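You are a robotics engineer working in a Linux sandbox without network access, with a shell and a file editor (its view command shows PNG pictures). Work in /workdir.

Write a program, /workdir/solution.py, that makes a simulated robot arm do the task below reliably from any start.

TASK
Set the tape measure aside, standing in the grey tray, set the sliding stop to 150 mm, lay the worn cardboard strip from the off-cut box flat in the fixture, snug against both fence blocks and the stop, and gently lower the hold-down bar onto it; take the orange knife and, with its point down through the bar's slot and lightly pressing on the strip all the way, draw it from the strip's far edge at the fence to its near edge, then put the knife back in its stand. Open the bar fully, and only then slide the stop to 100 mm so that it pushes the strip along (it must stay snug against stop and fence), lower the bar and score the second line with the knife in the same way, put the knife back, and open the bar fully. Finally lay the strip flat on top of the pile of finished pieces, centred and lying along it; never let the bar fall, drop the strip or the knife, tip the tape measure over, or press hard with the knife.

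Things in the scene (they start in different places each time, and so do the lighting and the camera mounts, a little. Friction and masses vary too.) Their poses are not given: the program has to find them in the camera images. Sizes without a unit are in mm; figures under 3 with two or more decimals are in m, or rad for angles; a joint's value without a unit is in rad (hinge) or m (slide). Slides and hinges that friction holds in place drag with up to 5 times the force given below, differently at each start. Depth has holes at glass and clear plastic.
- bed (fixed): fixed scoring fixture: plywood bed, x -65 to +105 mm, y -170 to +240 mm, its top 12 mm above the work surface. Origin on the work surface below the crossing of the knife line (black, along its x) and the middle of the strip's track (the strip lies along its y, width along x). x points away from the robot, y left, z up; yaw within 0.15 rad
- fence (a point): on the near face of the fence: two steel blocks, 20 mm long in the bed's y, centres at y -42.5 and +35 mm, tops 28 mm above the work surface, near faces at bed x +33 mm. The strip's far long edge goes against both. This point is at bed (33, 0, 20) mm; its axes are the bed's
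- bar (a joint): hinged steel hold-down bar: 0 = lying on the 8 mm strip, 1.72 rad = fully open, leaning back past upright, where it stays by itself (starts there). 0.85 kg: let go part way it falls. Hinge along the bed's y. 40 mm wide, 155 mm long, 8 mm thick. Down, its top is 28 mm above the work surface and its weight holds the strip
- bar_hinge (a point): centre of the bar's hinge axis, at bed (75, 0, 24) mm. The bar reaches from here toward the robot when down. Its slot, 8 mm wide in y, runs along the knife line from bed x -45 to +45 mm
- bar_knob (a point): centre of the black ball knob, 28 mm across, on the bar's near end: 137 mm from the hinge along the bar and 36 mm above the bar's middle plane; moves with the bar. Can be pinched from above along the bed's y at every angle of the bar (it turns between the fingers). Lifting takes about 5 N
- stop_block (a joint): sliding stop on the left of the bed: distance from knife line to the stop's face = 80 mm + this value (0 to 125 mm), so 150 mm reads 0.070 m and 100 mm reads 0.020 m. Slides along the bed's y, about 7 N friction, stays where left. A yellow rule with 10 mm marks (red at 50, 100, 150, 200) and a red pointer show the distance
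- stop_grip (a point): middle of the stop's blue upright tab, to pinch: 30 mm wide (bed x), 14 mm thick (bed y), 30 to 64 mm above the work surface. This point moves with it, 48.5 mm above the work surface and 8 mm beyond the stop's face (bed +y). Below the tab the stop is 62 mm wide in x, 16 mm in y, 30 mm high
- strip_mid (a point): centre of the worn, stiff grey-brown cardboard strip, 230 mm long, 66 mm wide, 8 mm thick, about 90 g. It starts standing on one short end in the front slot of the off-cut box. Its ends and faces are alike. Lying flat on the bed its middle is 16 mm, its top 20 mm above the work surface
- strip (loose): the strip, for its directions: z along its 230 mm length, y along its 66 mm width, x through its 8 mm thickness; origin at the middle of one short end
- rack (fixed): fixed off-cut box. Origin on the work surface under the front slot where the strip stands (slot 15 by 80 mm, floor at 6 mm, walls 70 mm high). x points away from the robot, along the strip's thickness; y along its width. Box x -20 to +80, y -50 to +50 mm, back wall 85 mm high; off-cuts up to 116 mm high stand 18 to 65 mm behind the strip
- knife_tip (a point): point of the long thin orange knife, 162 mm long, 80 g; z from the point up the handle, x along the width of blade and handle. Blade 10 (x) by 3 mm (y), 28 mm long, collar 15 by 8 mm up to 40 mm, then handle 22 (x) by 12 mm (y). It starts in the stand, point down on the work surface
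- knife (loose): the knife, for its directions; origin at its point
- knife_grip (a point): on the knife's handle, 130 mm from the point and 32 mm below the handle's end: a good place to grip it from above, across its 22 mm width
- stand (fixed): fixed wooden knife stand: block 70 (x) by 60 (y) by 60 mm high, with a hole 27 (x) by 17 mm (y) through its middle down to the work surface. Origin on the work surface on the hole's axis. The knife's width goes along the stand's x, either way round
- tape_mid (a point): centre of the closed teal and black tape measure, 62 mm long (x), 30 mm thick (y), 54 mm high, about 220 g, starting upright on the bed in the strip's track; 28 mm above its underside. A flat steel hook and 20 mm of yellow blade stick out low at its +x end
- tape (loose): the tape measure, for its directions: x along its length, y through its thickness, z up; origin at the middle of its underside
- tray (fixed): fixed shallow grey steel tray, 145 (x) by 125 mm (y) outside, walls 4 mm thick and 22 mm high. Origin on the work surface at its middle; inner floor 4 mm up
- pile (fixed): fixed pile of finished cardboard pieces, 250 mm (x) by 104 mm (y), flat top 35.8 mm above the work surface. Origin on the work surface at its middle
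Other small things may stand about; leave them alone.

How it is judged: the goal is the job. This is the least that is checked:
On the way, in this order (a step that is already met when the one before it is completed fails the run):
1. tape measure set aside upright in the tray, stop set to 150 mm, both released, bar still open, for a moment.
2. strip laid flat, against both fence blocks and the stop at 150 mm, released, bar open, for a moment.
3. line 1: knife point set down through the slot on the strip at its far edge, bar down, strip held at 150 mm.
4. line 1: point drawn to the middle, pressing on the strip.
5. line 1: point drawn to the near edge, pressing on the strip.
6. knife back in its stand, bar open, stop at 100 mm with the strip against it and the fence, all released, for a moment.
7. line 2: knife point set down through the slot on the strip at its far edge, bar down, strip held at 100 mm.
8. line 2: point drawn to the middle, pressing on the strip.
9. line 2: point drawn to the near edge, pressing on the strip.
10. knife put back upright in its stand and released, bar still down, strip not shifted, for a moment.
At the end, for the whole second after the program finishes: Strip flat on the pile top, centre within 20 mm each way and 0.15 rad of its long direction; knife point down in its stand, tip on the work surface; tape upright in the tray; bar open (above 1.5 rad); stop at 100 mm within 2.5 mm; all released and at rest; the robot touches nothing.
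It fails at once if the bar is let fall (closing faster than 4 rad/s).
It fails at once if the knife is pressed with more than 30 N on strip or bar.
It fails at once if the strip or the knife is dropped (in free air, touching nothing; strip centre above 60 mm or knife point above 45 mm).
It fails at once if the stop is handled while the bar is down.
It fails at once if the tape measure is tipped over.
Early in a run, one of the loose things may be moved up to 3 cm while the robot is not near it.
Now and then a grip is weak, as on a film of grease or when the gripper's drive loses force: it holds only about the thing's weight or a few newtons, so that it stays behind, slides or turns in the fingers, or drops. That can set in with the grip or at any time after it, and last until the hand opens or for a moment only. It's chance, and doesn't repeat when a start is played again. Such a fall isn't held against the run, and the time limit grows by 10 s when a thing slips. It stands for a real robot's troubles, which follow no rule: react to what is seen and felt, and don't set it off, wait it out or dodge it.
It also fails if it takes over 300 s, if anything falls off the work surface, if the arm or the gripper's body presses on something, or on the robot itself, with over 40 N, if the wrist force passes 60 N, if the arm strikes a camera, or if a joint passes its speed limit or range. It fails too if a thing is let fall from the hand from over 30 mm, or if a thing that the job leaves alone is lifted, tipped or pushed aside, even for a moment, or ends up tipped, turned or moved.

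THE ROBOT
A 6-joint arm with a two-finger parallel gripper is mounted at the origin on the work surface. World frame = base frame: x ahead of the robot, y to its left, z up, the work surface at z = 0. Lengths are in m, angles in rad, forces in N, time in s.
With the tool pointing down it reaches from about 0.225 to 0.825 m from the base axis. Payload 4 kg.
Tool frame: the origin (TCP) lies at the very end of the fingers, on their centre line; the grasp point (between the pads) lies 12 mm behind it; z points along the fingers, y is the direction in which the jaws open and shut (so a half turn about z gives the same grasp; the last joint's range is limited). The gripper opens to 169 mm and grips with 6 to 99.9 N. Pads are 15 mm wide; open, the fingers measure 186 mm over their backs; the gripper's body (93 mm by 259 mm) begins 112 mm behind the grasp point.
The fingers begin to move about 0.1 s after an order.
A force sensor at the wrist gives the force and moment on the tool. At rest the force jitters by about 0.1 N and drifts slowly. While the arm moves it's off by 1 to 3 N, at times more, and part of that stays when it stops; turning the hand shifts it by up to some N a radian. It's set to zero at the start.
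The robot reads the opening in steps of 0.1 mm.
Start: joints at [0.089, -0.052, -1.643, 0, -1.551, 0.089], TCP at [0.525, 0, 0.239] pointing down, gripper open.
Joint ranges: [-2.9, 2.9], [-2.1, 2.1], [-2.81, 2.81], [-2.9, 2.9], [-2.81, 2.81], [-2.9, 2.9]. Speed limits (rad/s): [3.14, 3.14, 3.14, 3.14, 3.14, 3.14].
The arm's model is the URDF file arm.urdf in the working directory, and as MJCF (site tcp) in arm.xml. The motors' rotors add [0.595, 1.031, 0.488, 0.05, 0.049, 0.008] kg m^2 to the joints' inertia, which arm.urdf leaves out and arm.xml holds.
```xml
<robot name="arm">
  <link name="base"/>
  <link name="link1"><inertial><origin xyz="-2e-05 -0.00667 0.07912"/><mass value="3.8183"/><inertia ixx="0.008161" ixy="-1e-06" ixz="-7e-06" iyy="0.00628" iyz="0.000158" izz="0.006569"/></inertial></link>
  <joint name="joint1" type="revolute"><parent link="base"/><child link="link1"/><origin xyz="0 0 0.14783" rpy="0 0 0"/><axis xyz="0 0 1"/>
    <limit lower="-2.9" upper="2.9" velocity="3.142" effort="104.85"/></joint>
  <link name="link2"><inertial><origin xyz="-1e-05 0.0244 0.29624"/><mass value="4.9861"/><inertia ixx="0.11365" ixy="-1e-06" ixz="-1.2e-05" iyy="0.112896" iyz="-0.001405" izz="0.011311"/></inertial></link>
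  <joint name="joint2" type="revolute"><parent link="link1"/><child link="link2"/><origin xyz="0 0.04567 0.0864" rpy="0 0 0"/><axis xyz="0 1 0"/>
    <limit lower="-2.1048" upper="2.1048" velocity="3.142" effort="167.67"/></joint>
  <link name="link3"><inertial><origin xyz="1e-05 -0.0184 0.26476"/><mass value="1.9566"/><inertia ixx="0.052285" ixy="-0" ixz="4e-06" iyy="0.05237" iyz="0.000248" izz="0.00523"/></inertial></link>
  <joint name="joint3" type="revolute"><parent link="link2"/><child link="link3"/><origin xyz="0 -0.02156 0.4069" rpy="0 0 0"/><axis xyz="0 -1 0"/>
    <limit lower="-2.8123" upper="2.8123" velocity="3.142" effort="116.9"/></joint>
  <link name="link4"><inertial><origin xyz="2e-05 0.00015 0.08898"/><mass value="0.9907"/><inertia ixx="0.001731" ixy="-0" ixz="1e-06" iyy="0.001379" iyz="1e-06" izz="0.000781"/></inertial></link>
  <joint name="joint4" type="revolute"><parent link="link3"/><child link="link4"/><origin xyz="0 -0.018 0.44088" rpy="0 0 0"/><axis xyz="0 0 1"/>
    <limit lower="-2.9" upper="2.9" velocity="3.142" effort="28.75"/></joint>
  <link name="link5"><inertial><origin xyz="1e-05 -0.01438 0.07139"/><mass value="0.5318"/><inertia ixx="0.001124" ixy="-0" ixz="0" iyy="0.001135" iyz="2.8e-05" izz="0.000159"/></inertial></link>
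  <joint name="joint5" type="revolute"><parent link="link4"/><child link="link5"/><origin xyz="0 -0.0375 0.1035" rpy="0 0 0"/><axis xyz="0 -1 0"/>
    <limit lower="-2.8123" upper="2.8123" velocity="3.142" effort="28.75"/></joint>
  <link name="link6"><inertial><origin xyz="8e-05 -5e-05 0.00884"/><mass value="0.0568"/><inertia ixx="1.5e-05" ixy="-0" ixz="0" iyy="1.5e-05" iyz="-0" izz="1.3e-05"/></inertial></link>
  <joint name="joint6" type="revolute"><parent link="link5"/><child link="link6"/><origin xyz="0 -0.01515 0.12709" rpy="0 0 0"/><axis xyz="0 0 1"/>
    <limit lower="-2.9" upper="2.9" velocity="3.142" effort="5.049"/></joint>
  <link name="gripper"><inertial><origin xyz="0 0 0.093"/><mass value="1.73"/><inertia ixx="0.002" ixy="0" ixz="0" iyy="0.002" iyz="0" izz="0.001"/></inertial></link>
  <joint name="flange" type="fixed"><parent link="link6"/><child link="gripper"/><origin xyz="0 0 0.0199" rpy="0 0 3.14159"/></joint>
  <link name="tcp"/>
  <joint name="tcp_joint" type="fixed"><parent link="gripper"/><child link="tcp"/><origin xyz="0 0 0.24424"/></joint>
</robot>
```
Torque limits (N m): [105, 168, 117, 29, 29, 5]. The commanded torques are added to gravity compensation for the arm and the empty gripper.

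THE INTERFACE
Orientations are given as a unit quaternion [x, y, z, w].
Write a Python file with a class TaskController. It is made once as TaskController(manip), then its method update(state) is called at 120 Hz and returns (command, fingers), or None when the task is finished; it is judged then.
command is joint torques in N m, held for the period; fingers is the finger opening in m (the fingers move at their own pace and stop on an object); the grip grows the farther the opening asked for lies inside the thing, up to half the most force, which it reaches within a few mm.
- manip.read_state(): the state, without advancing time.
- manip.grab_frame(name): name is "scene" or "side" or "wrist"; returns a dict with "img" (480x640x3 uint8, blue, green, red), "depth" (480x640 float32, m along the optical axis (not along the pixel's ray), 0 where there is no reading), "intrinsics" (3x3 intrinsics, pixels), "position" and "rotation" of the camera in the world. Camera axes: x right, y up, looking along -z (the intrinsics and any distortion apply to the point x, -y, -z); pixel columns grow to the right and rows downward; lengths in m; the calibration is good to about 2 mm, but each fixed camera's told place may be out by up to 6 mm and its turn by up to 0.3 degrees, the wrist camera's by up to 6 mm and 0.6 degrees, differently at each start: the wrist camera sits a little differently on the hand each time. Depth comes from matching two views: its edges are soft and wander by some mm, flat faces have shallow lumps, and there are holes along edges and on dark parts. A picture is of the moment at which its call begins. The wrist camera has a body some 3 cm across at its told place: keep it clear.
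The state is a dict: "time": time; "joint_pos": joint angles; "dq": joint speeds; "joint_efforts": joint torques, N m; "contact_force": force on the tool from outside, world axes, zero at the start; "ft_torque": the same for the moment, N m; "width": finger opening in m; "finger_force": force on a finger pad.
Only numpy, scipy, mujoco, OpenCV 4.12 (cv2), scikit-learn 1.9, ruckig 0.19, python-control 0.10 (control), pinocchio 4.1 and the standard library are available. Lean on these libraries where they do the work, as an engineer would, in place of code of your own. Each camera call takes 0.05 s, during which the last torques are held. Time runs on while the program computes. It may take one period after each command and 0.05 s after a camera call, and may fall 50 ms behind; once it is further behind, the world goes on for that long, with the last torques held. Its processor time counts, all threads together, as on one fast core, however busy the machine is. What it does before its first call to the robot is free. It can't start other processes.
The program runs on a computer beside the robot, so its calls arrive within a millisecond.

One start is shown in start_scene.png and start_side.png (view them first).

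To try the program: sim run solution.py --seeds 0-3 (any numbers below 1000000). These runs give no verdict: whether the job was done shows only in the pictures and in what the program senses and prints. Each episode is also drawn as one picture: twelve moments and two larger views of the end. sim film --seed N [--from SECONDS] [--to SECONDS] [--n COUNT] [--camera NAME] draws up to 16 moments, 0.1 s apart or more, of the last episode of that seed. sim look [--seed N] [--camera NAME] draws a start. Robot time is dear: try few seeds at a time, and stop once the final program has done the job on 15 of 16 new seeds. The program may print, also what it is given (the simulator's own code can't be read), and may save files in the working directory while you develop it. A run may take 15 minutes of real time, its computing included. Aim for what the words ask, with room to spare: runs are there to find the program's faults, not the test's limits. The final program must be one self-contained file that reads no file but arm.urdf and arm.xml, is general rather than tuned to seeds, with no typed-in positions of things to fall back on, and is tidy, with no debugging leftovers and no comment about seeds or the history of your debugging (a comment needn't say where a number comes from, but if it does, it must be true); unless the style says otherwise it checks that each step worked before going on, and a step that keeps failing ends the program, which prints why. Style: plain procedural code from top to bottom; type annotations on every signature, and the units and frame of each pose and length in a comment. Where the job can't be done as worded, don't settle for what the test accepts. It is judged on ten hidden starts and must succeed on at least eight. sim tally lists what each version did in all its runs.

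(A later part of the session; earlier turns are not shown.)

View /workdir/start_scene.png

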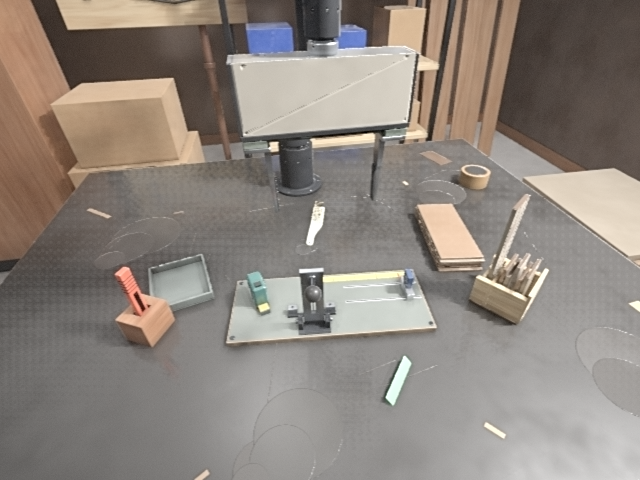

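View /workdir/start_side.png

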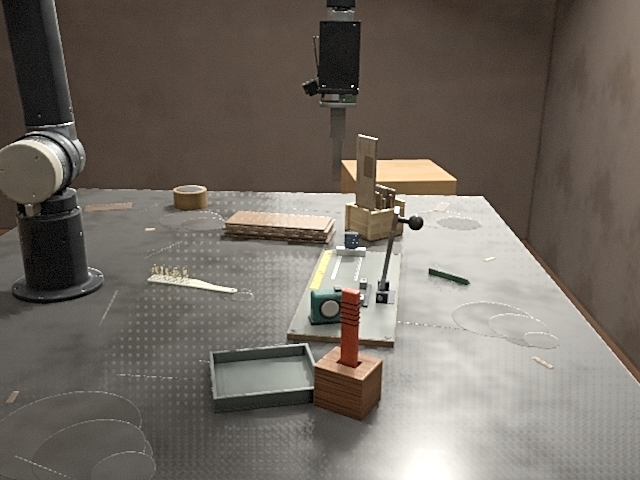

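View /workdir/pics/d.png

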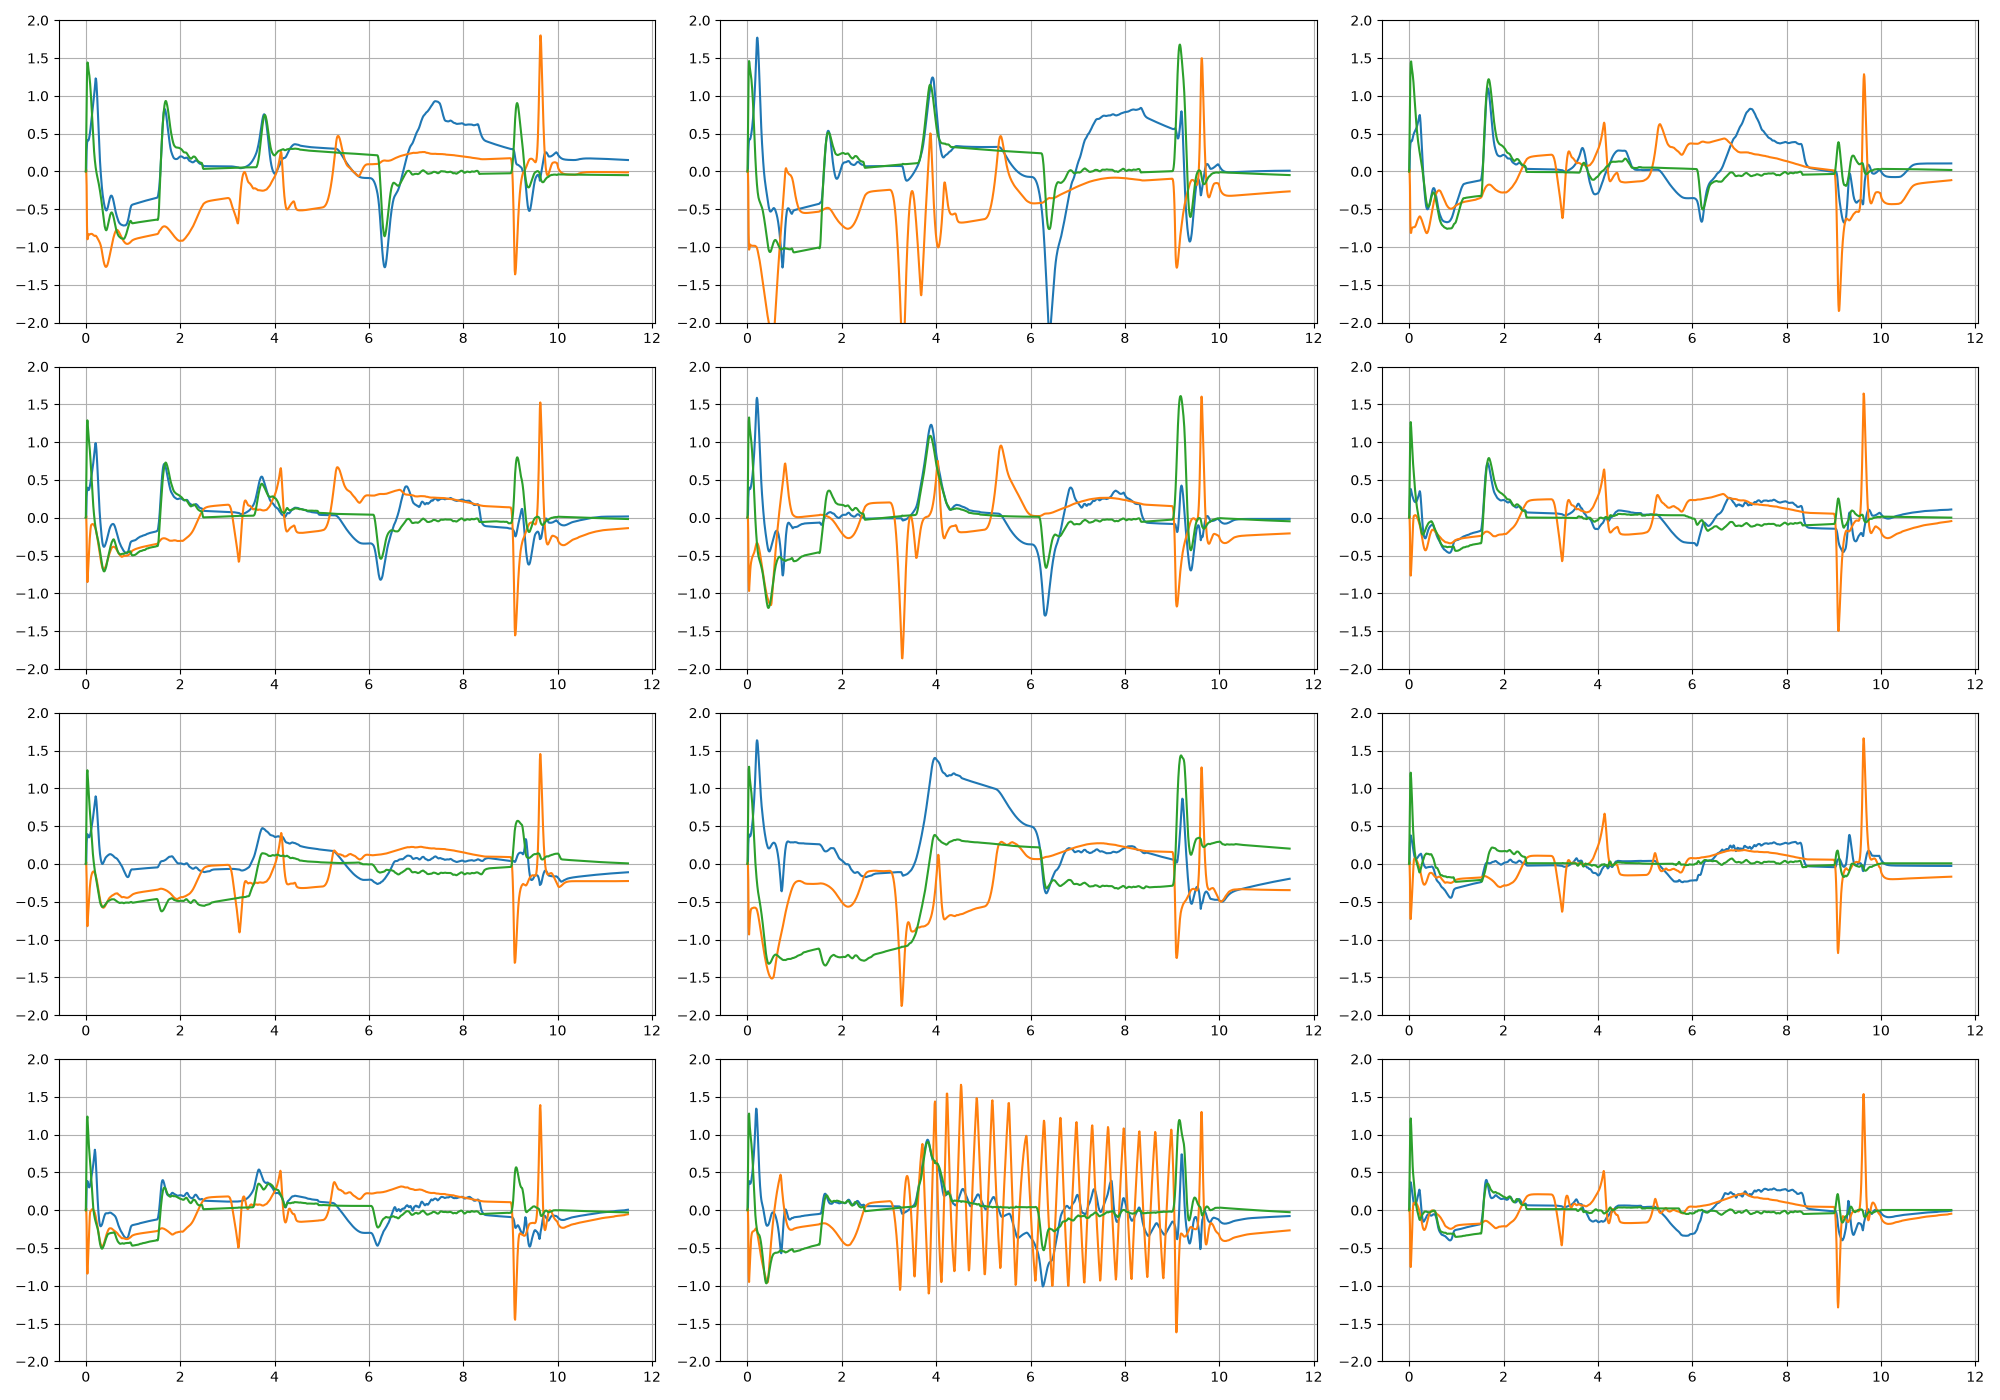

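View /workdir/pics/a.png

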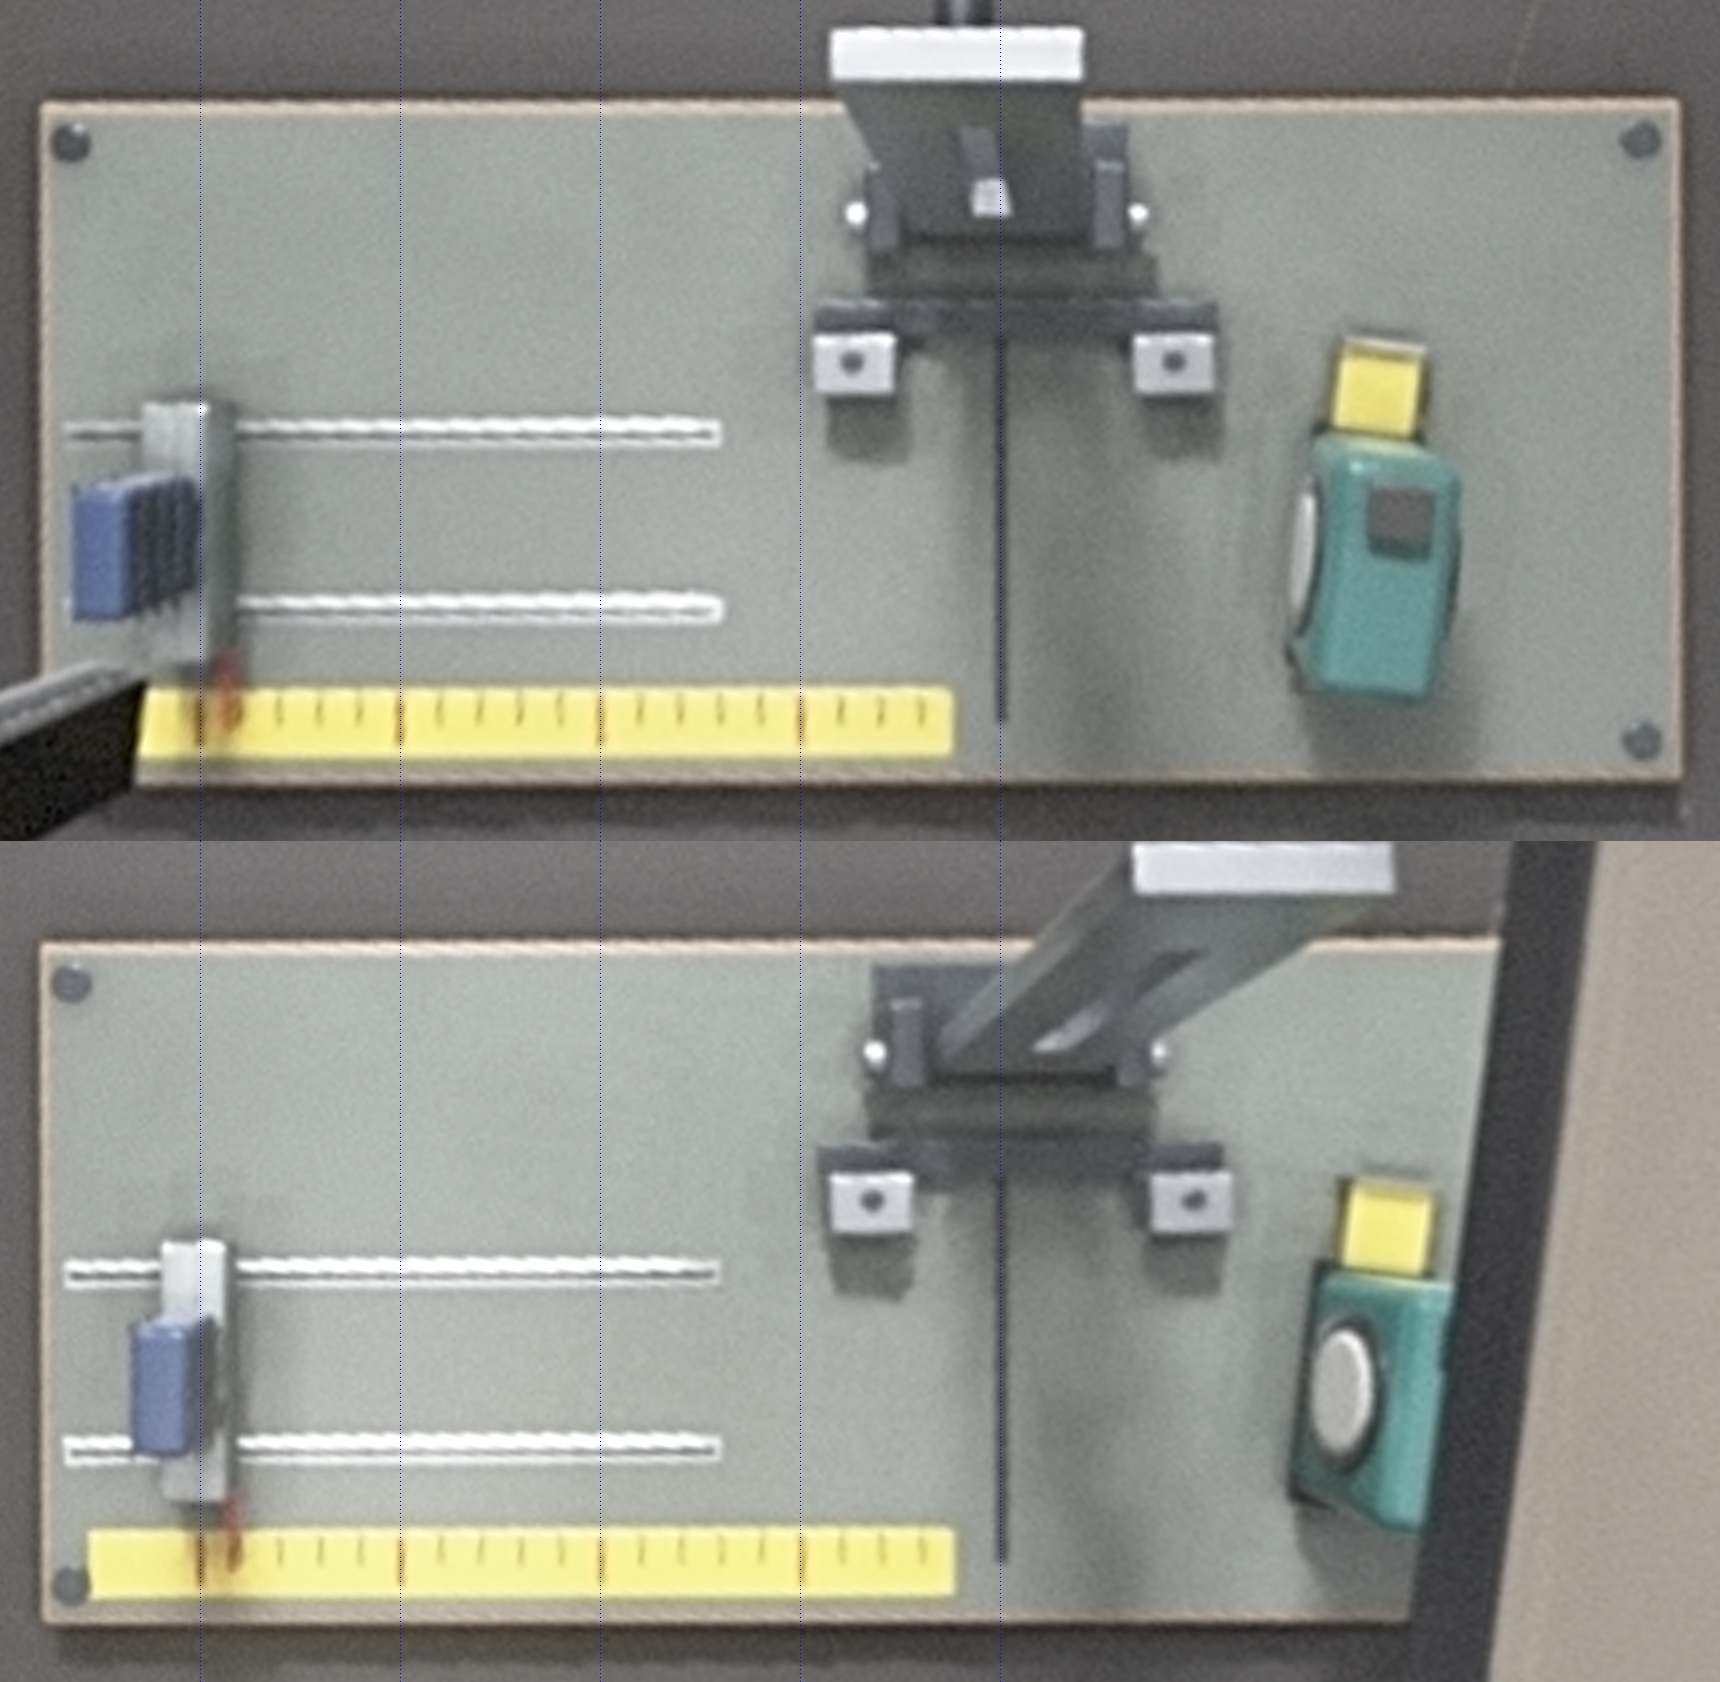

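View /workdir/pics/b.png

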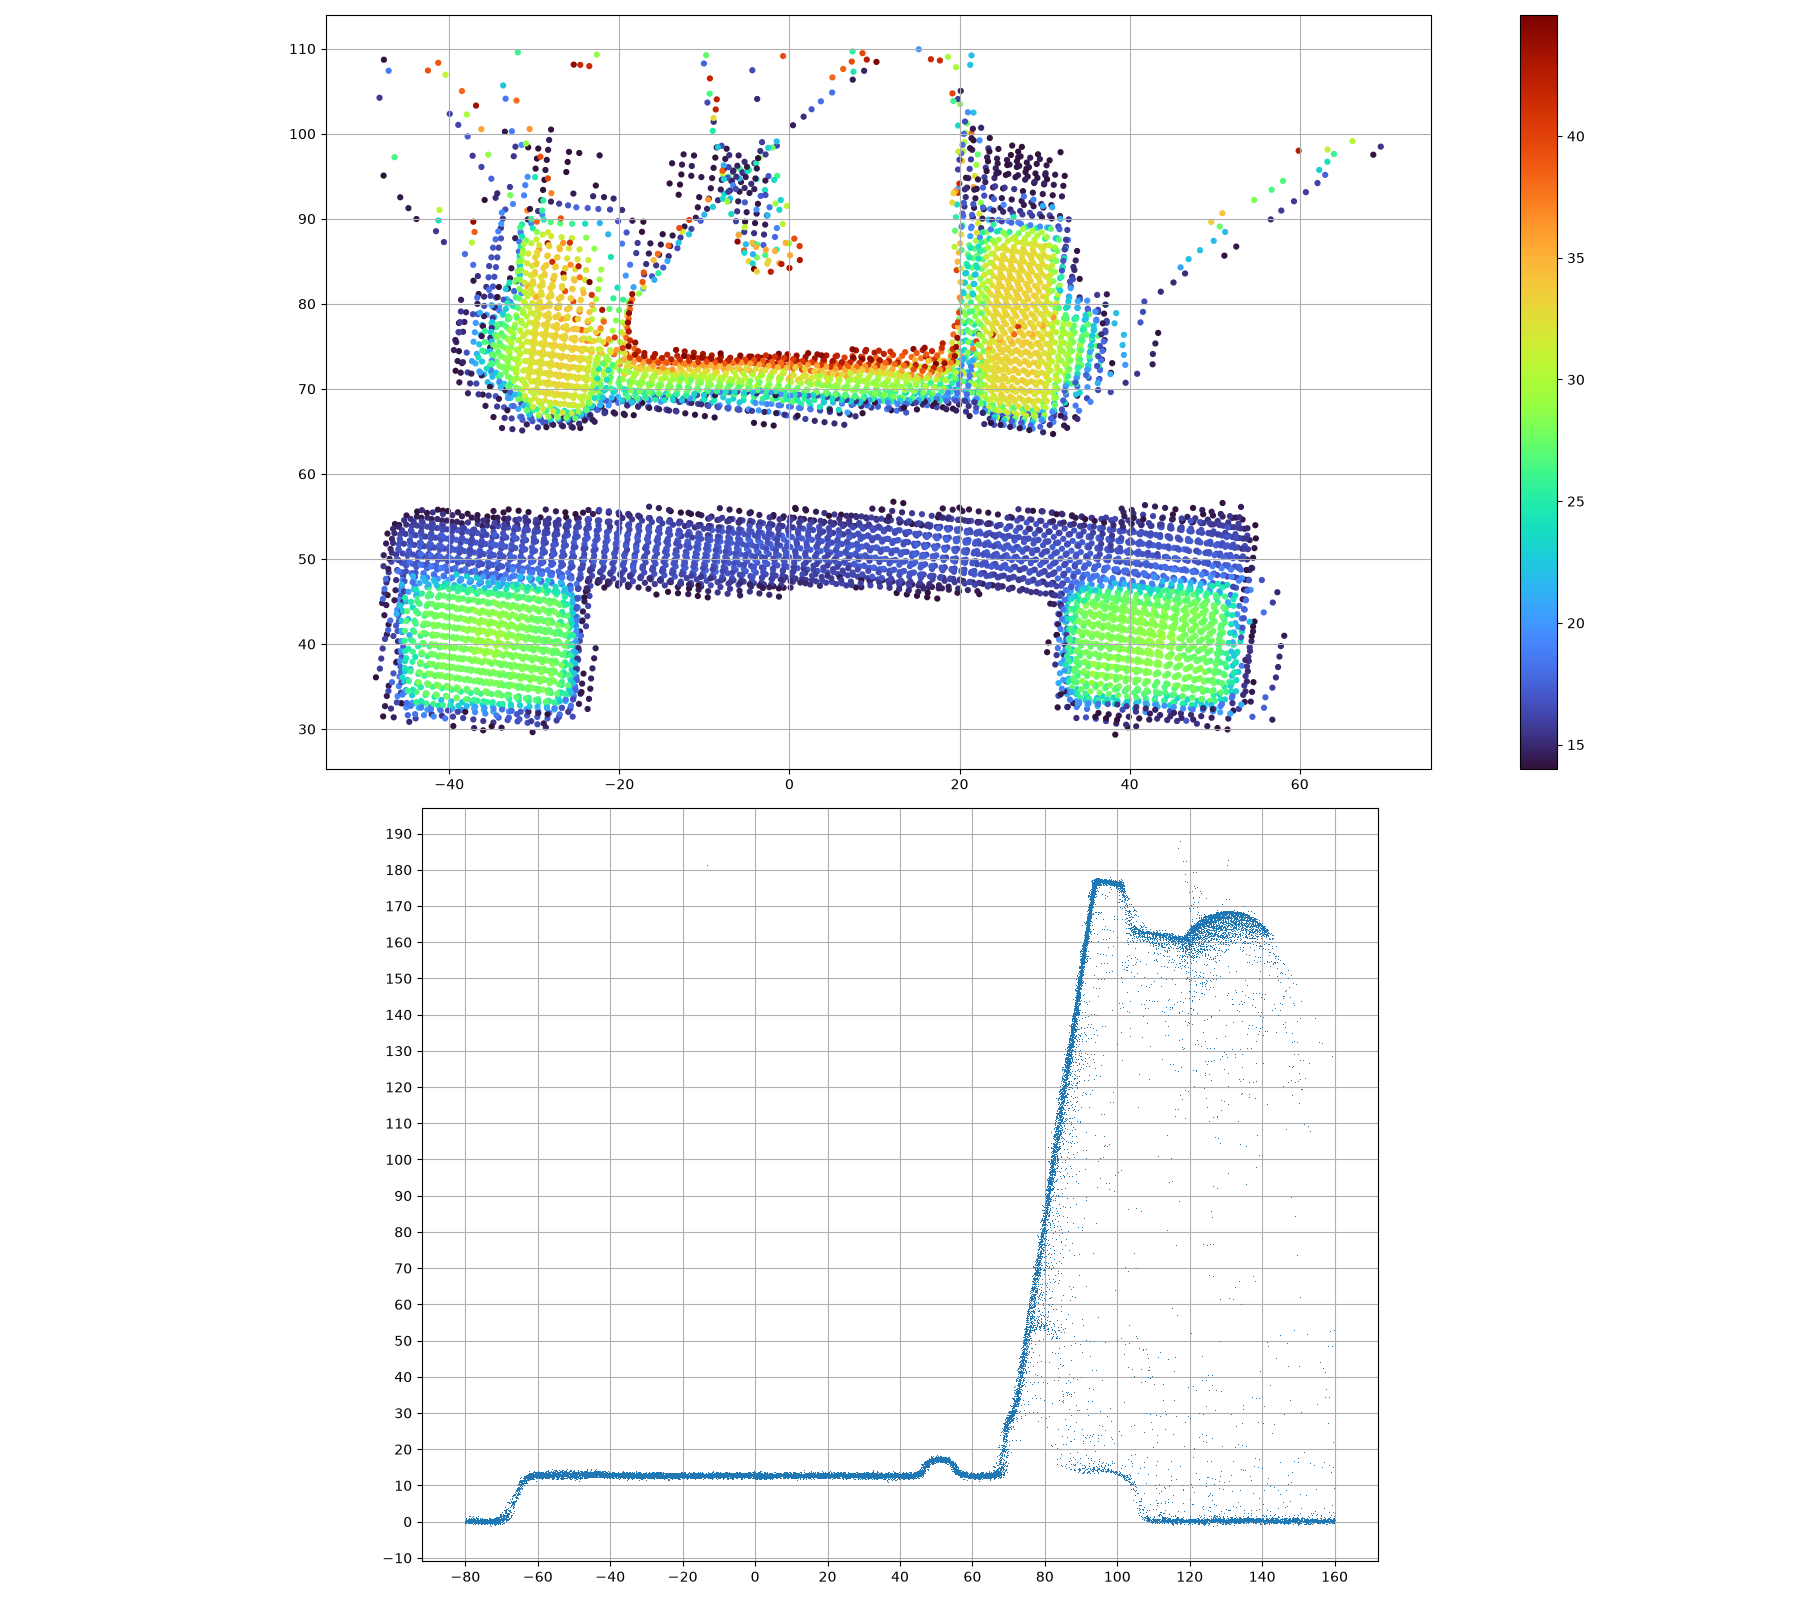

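```bash
cd /workdir; cat > solution.py <<'EOF'
"""Score a cardboard strip twice in the fixture and lay it on the pile.

Units are m, rad, N and s throughout. A Pose is a 4x4 rigid transform. Poses, points and
directions are in the world frame unless a comment names another frame.

Every routine that takes robot time is a generator that yields one command per control period,
so the job reads as straight-line code: see do_job at the end of the file.
"""
from collections import deque
from collections.abc import Callable, Generator
from dataclasses import dataclass, field
from typing import Any

import cv2
import mujoco
import numpy as np
import ruckig
from scipy.interpolate import CubicSpline
from scipy.ndimage import map_coordinates
from scipy.optimize import least_squares
from scipy.spatial.transform import Rotation

type Array = np.ndarray
type Pose = np.ndarray
type Command = tuple[Array, float]  # joint torques (N m), finger opening (m)
type Steps[Result] = Generator[Command, None, Result]
type Box = tuple[Array, Array]  # lowest and highest corner, m


class JobError(Exception):
    """A step cannot be completed; the message says why."""


# ---------------------------------------------------------------- the robot

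PERIOD = 1 / 120
JOINT_RANGE = np.array([2.9, 2.1, 2.81, 2.9, 2.81, 2.9]) - 0.1  # rad, with a margin
STIFFNESS = np.array([1200.0, 2200.0, 1300.0, 190.0, 190.0, 30.0])  # N m/rad
DAMPING = np.array([65.0, 105.0, 52.0, 6.8, 6.8, 0.7])  # N m s/rad
DRY_FRICTION = np.array([1.9, 4.2, 4.0, 0.6, 0.58, 0.09])  # N m, measured on the arm
VISCOUS_FRICTION = np.array([1.9, 1.4, 1.4, 0.6, 0.6, 0.45])  # N m s/rad, approximate
JOINT_SPEED, JOINT_ACCEL, TCP_ACCEL = 2.0, 6.0, 1.6  # rad/s, rad/s^2, m/s^2
FAST, CAREFUL, CREEP = 0.55, 0.15, 0.02  # TCP speeds, m/s
CRUISE_HEIGHT = 0.215  # m, TCP height that clears the open bar and the knife
RACK_CRUISE_HEIGHT = 0.275  # m, TCP height that also clears the standing strip
PAD_HALF_WIDTH = 0.0075  # m, along tool x
GRASP_DEPTH = 0.012  # m, from the TCP back to the grasp point
HAND_BOXES = [  # tool frame: body, wrist camera, wrist
    (np.array([-0.063, -0.130, -0.245]), np.array([0.030, 0.130, -0.124])),
    (np.array([0.050, -0.003, -0.246]), np.array([0.092, 0.039, -0.204])),
    (np.array([-0.050, -0.050, -0.430]), np.array([0.050, 0.050, -0.245])),
]

# ---------------------------------------------------------------- the things (all lengths in m)

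BED_SIZE = np.array([0.170, 0.410])
BED_MIDDLE = (0.020, 0.035)  # bed frame x, y
BED_TOP = 0.012
FENCE_X = 0.033  # bed frame
HINGE = (0.075, 0.0, 0.024)  # bed frame
KNOB = (-0.137, 0.0, 0.036)  # from the hinge, bed axes, bar down
KNOB_RADIUS = 0.014
BAR_OPEN = 1.72  # rad
TAB_SIZE = np.array([0.030, 0.014])  # bed x, y
TAB_OFFSET, TAB_MIDDLE, TAB_TOP, STOP_TOP = 0.008, 0.0485, 0.064, 0.030  # beyond the face; heights
STOP_SETTINGS = (0.150, 0.100)  # bed frame y of the stop's face
STRIP_SIZE = np.array([0.230, 0.066, 0.008])  # strip frame: centred, x long, z out of a face
RACK_FLOOR, RACK_WALL, RACK_CONTENTS = 0.006, 0.070, 0.116  # heights
KNIFE_LENGTH, KNIFE_WIDTH, KNIFE_THICKNESS = 0.162, 0.022, 0.012  # knife frame: point, z up, x wide
STAND_SIZE, STAND_TOP = np.array([0.070, 0.060]), 0.060
TAPE_SIZE = np.array([0.062, 0.030, 0.054])  # tape frame: middle of the underside, x long, z up
TRAY_SIZE, TRAY_TOP, TRAY_FLOOR = np.array([0.145, 0.125]), 0.022, 0.004
PILE_SIZE, PILE_TOP = np.array([0.250, 0.104]), 0.0358

ATTEMPTS = 4  # tries of a step before the program gives up
SCORING_FORCE = 6.0  # N

MODEL = mujoco.MjModel.from_xml_path("arm.xml")
MODEL.opt.gravity[:] = 0  # the robot compensates gravity itself
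MODEL.opt.disableflags |= mujoco.mjtDisableBit.mjDSBL_CONSTRAINT
DATA = mujoco.MjData(MODEL)


@dataclass
class Robot:
    manip: Any
    state: dict[str, Any]
    target: Array  # joint angles being servoed to, rad
    opening: float  # finger opening asked for, m
    integral: Array = field(default_factory=lambda: np.zeros(6))  # N m
    forces: deque = field(default_factory=lambda: deque(maxlen=6))  # latest wrist forces, N, world
    mount: Pose = field(default_factory=lambda: np.eye(4))  # true wrist camera, told camera frame


@dataclass
class View:
    hsv: Array  # image, OpenCV hue, saturation, value
    points: Array  # per pixel, m, world; NaN without a reading
    smooth: Array  # per pixel: not on a jump in depth
    camera: Pose
    intrinsics: Array  # pixels


@dataclass
class Scene:
    """Poses of the fixed things, with origins on the work surface as the task gives them."""
    bed: Pose
    tray: Pose
    stand: Pose
    pile: Pose
    rack: Array  # a point on the standing strip, m, world
    tall: Array  # points on things that the gripper's body could reach, m, world


# ---------------------------------------------------------------- geometry

def at(x: float = 0.0, y: float = 0.0, z: float = 0.0, yaw: float = 0.0, pitch: float = 0.0) -> Pose:
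    """Shift (m), then turn about z, then about y (rad)."""
    cy, sy, cp, sp = np.cos(yaw), np.sin(yaw), np.cos(pitch), np.sin(pitch)
    return np.array([[cy * cp, -sy, cy * sp, x], [sy * cp, cy, sy * sp, y], [-sp, 0, cp, z], [0, 0, 0, 1]])


def hand(x: float, y: float, z: float, yaw: float = 0.0, tilt: float = 0.0) -> Pose:
    """Tool pointing down at (x, y, z) with its camera side toward yaw; tilt swings the tips that way."""
    return at(x, y, z, yaw, -tilt) @ np.diag([1.0, -1.0, -1.0, 1.0])


def rigid(rotation: Array, position: Array) -> Pose:
    pose = np.eye(4)
    pose[:3, :3], pose[:3, 3] = rotation, position
    return pose


def raised(pose: Pose, height: float) -> Pose:
    return at(z=height) @ pose


def inverse(pose: Pose) -> Pose:
    return rigid(pose[:3, :3].T, -pose[:3, :3].T @ pose[:3, 3])


def transform(pose: Pose, points: Array) -> Array:
    return np.asarray(points) @ pose[:3, :3].T + pose[:3, 3]


def heading(pose: Pose) -> float:
    return float(np.arctan2(pose[1, 0], pose[0, 0]))


def unit(vector: Array) -> Array:
    return vector / np.linalg.norm(vector)


def wrapped(angle: float, period: float) -> float:
    return (angle + period / 2) % period - period / 2


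def box_distance(points: Array, box: Box) -> Array:
    """Distance of each point from a box in the same frame; zero inside."""
    return np.linalg.norm(points - np.clip(points, *box), axis=-1)


# ---------------------------------------------------------------- kinematics

def forward(joints: Array) -> Pose:
    DATA.qpos[:] = joints
    mujoco.mj_kinematics(MODEL, DATA)
    return rigid(DATA.site_xmat[0].reshape(3, 3), DATA.site_xpos[0])


def jacobian(joints: Array) -> Array:
    forward(joints)
    mujoco.mj_comPos(MODEL, DATA)
    matrix = np.zeros((6, 6))
    mujoco.mj_jacSite(MODEL, DATA, matrix[:3], matrix[3:], 0)
    return matrix


def solve_near(pose: Pose, joints: Array) -> Array | None:
    """Joint angles for a tool pose, by damped Newton steps from a guess."""
    for _ in range(40):
        now = forward(joints)
        error = np.r_[pose[:3, 3] - now[:3, 3], cv2.Rodrigues(pose[:3, :3] @ now[:3, :3].T)[0].ravel()]
        if np.abs(error).max() < 1e-6:
            return joints
        matrix = jacobian(joints)
        step = np.linalg.solve(matrix.T @ matrix + 1e-5 * np.eye(6), matrix.T @ error)
        joints = joints + step / max(1.0, np.abs(step).max() / 0.4)
    return None


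def solve(pose: Pose) -> Array | None:
    """Joint angles for a tool pose with the elbow up and the wrist bent down, if within range."""
    wrist = transform(pose, [0, 0, -0.39])
    swing = np.arctan2(wrist[1], wrist[0])
    joints = solve_near(pose, np.array([swing, 0, -1.8, 0, -1.3, wrapped(swing - heading(pose), 2 * np.pi)]))
    if joints is None:
        return None
    joints = wrapped(joints, 2 * np.pi)
    return joints if np.all(np.abs(joints) < JOINT_RANGE) and joints[4] < -0.15 else None


def clearance(pose: Pose, obstacles: Array) -> float:
    """Distance (m) from the gripper's body, camera and wrist at a tool pose to the nearest point."""
    local = transform(inverse(pose), obstacles)
    return min(box_distance(local, box).min(initial=1.0) for box in HAND_BOXES)


def roomiest(options: list[list[Pose]], obstacles: Array, purpose: str) -> int:
    """Index of the first option whose tool poses all have ample room, else of the one with most."""
    rooms = []
    for poses in options:
        room = min(clearance(pose, obstacles) for pose in poses)
        rooms.append(room if room > 0.004 and all(solve(pose) is not None for pose in poses) else 0.0)
        if rooms[-1] > 0.025:
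            break
    if max(rooms) == 0:
        raise JobError(f"no reachable way with enough room to {purpose}")
    return int(np.argmax(rooms))


# ---------------------------------------------------------------- motion

def tool(robot: Robot) -> Pose:
    return forward(robot.state["joint_pos"])


def wrist_force(robot: Robot) -> Array:
    return np.mean(robot.forces, axis=0)


def servo(robot: Robot, speed: Array | float = 0.0, accel: Array | float = 0.0) -> Command:
    """Torques that track robot.target: inverse dynamics, friction compensation and PID."""
    DATA.qpos[:], DATA.qvel[:], DATA.qacc[:] = robot.target, speed, accel
    mujoco.mj_inverse(MODEL, DATA)
    error = robot.target - robot.state["joint_pos"]
    notable = error - np.clip(error, -1e-4, 1e-4)
    limit = 0.7 * DRY_FRICTION
    robot.integral = np.clip(robot.integral + 3.0 * STIFFNESS * notable * PERIOD, -limit, limit)
    friction = VISCOUS_FRICTION * speed + 0.8 * DRY_FRICTION * np.clip((speed + 10 * notable) / 0.01, -1, 1)
    feedback = STIFFNESS * error + DAMPING * (speed - robot.state["dq"]) + robot.integral
    return DATA.qfrc_inverse + friction + feedback, robot.opening


def wait(robot: Robot, seconds: float) -> Steps[None]:
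    for _ in range(round(seconds / PERIOD)):
        yield servo(robot)


def rest(robot: Robot) -> Steps[None]:
    """Leave the arm to its own friction, so that it stays put during a picture or a long computation."""
    yield np.zeros(6), robot.opening


def relax(robot: Robot) -> Steps[None]:
    """Stop pressing on whatever the hand touches."""
    robot.target = np.array(robot.state["joint_pos"])
    robot.integral = np.zeros(6)
    yield from wait(robot, 0.1)


def pressed(robot: Robot, limit: float, direction: Array | None = None) -> Callable[[], bool]:
    """A test for the wrist force having changed by more than limit (N), along direction if given."""
    zero = wrist_force(robot)
    if direction is None:
        return lambda: np.linalg.norm(wrist_force(robot) - zero) > limit
    return lambda: (wrist_force(robot) - zero) @ direction > limit


def follow(robot: Robot, poses: list[Pose], speed: float, halt: Callable[[], bool] | None = None,
           guesses: Array | None = None) -> Steps[bool]:
    """Move through evenly spaced tool poses from the present one. False if halt() cut the move short."""
    knots = [robot.target]
    for index, pose in enumerate(poses[1:], 1):
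        joints = solve_near(pose, knots[-1] if guesses is None else guesses[index])
        if joints is None or np.any(np.abs(joints) > JOINT_RANGE + 0.05):
            raise JobError(f"the arm cannot reach {np.round(pose[:3, 3], 3)} m")
        knots.append(joints)
    curve = CubicSpline(np.linspace(0, 1, len(knots)), knots)
    turn = np.abs(np.diff(knots, axis=0)).max() * (len(knots) - 1) + 1e-4
    length = np.linalg.norm(np.diff([pose[:3, 3] for pose in poses], axis=0), axis=1).max() * (len(knots) - 1) + 1e-4
    timer, now, out = ruckig.Ruckig(1, PERIOD), ruckig.InputParameter(1), ruckig.OutputParameter(1)
    accel = min(TCP_ACCEL / length, 8 * speed / length, JOINT_ACCEL / turn)
    now.target_position, now.max_velocity = [1.0], [min(speed / length, JOINT_SPEED / turn)]
    now.max_acceleration, now.max_jerk = [accel], [8 * accel]
    completed, result = True, ruckig.Result.Working
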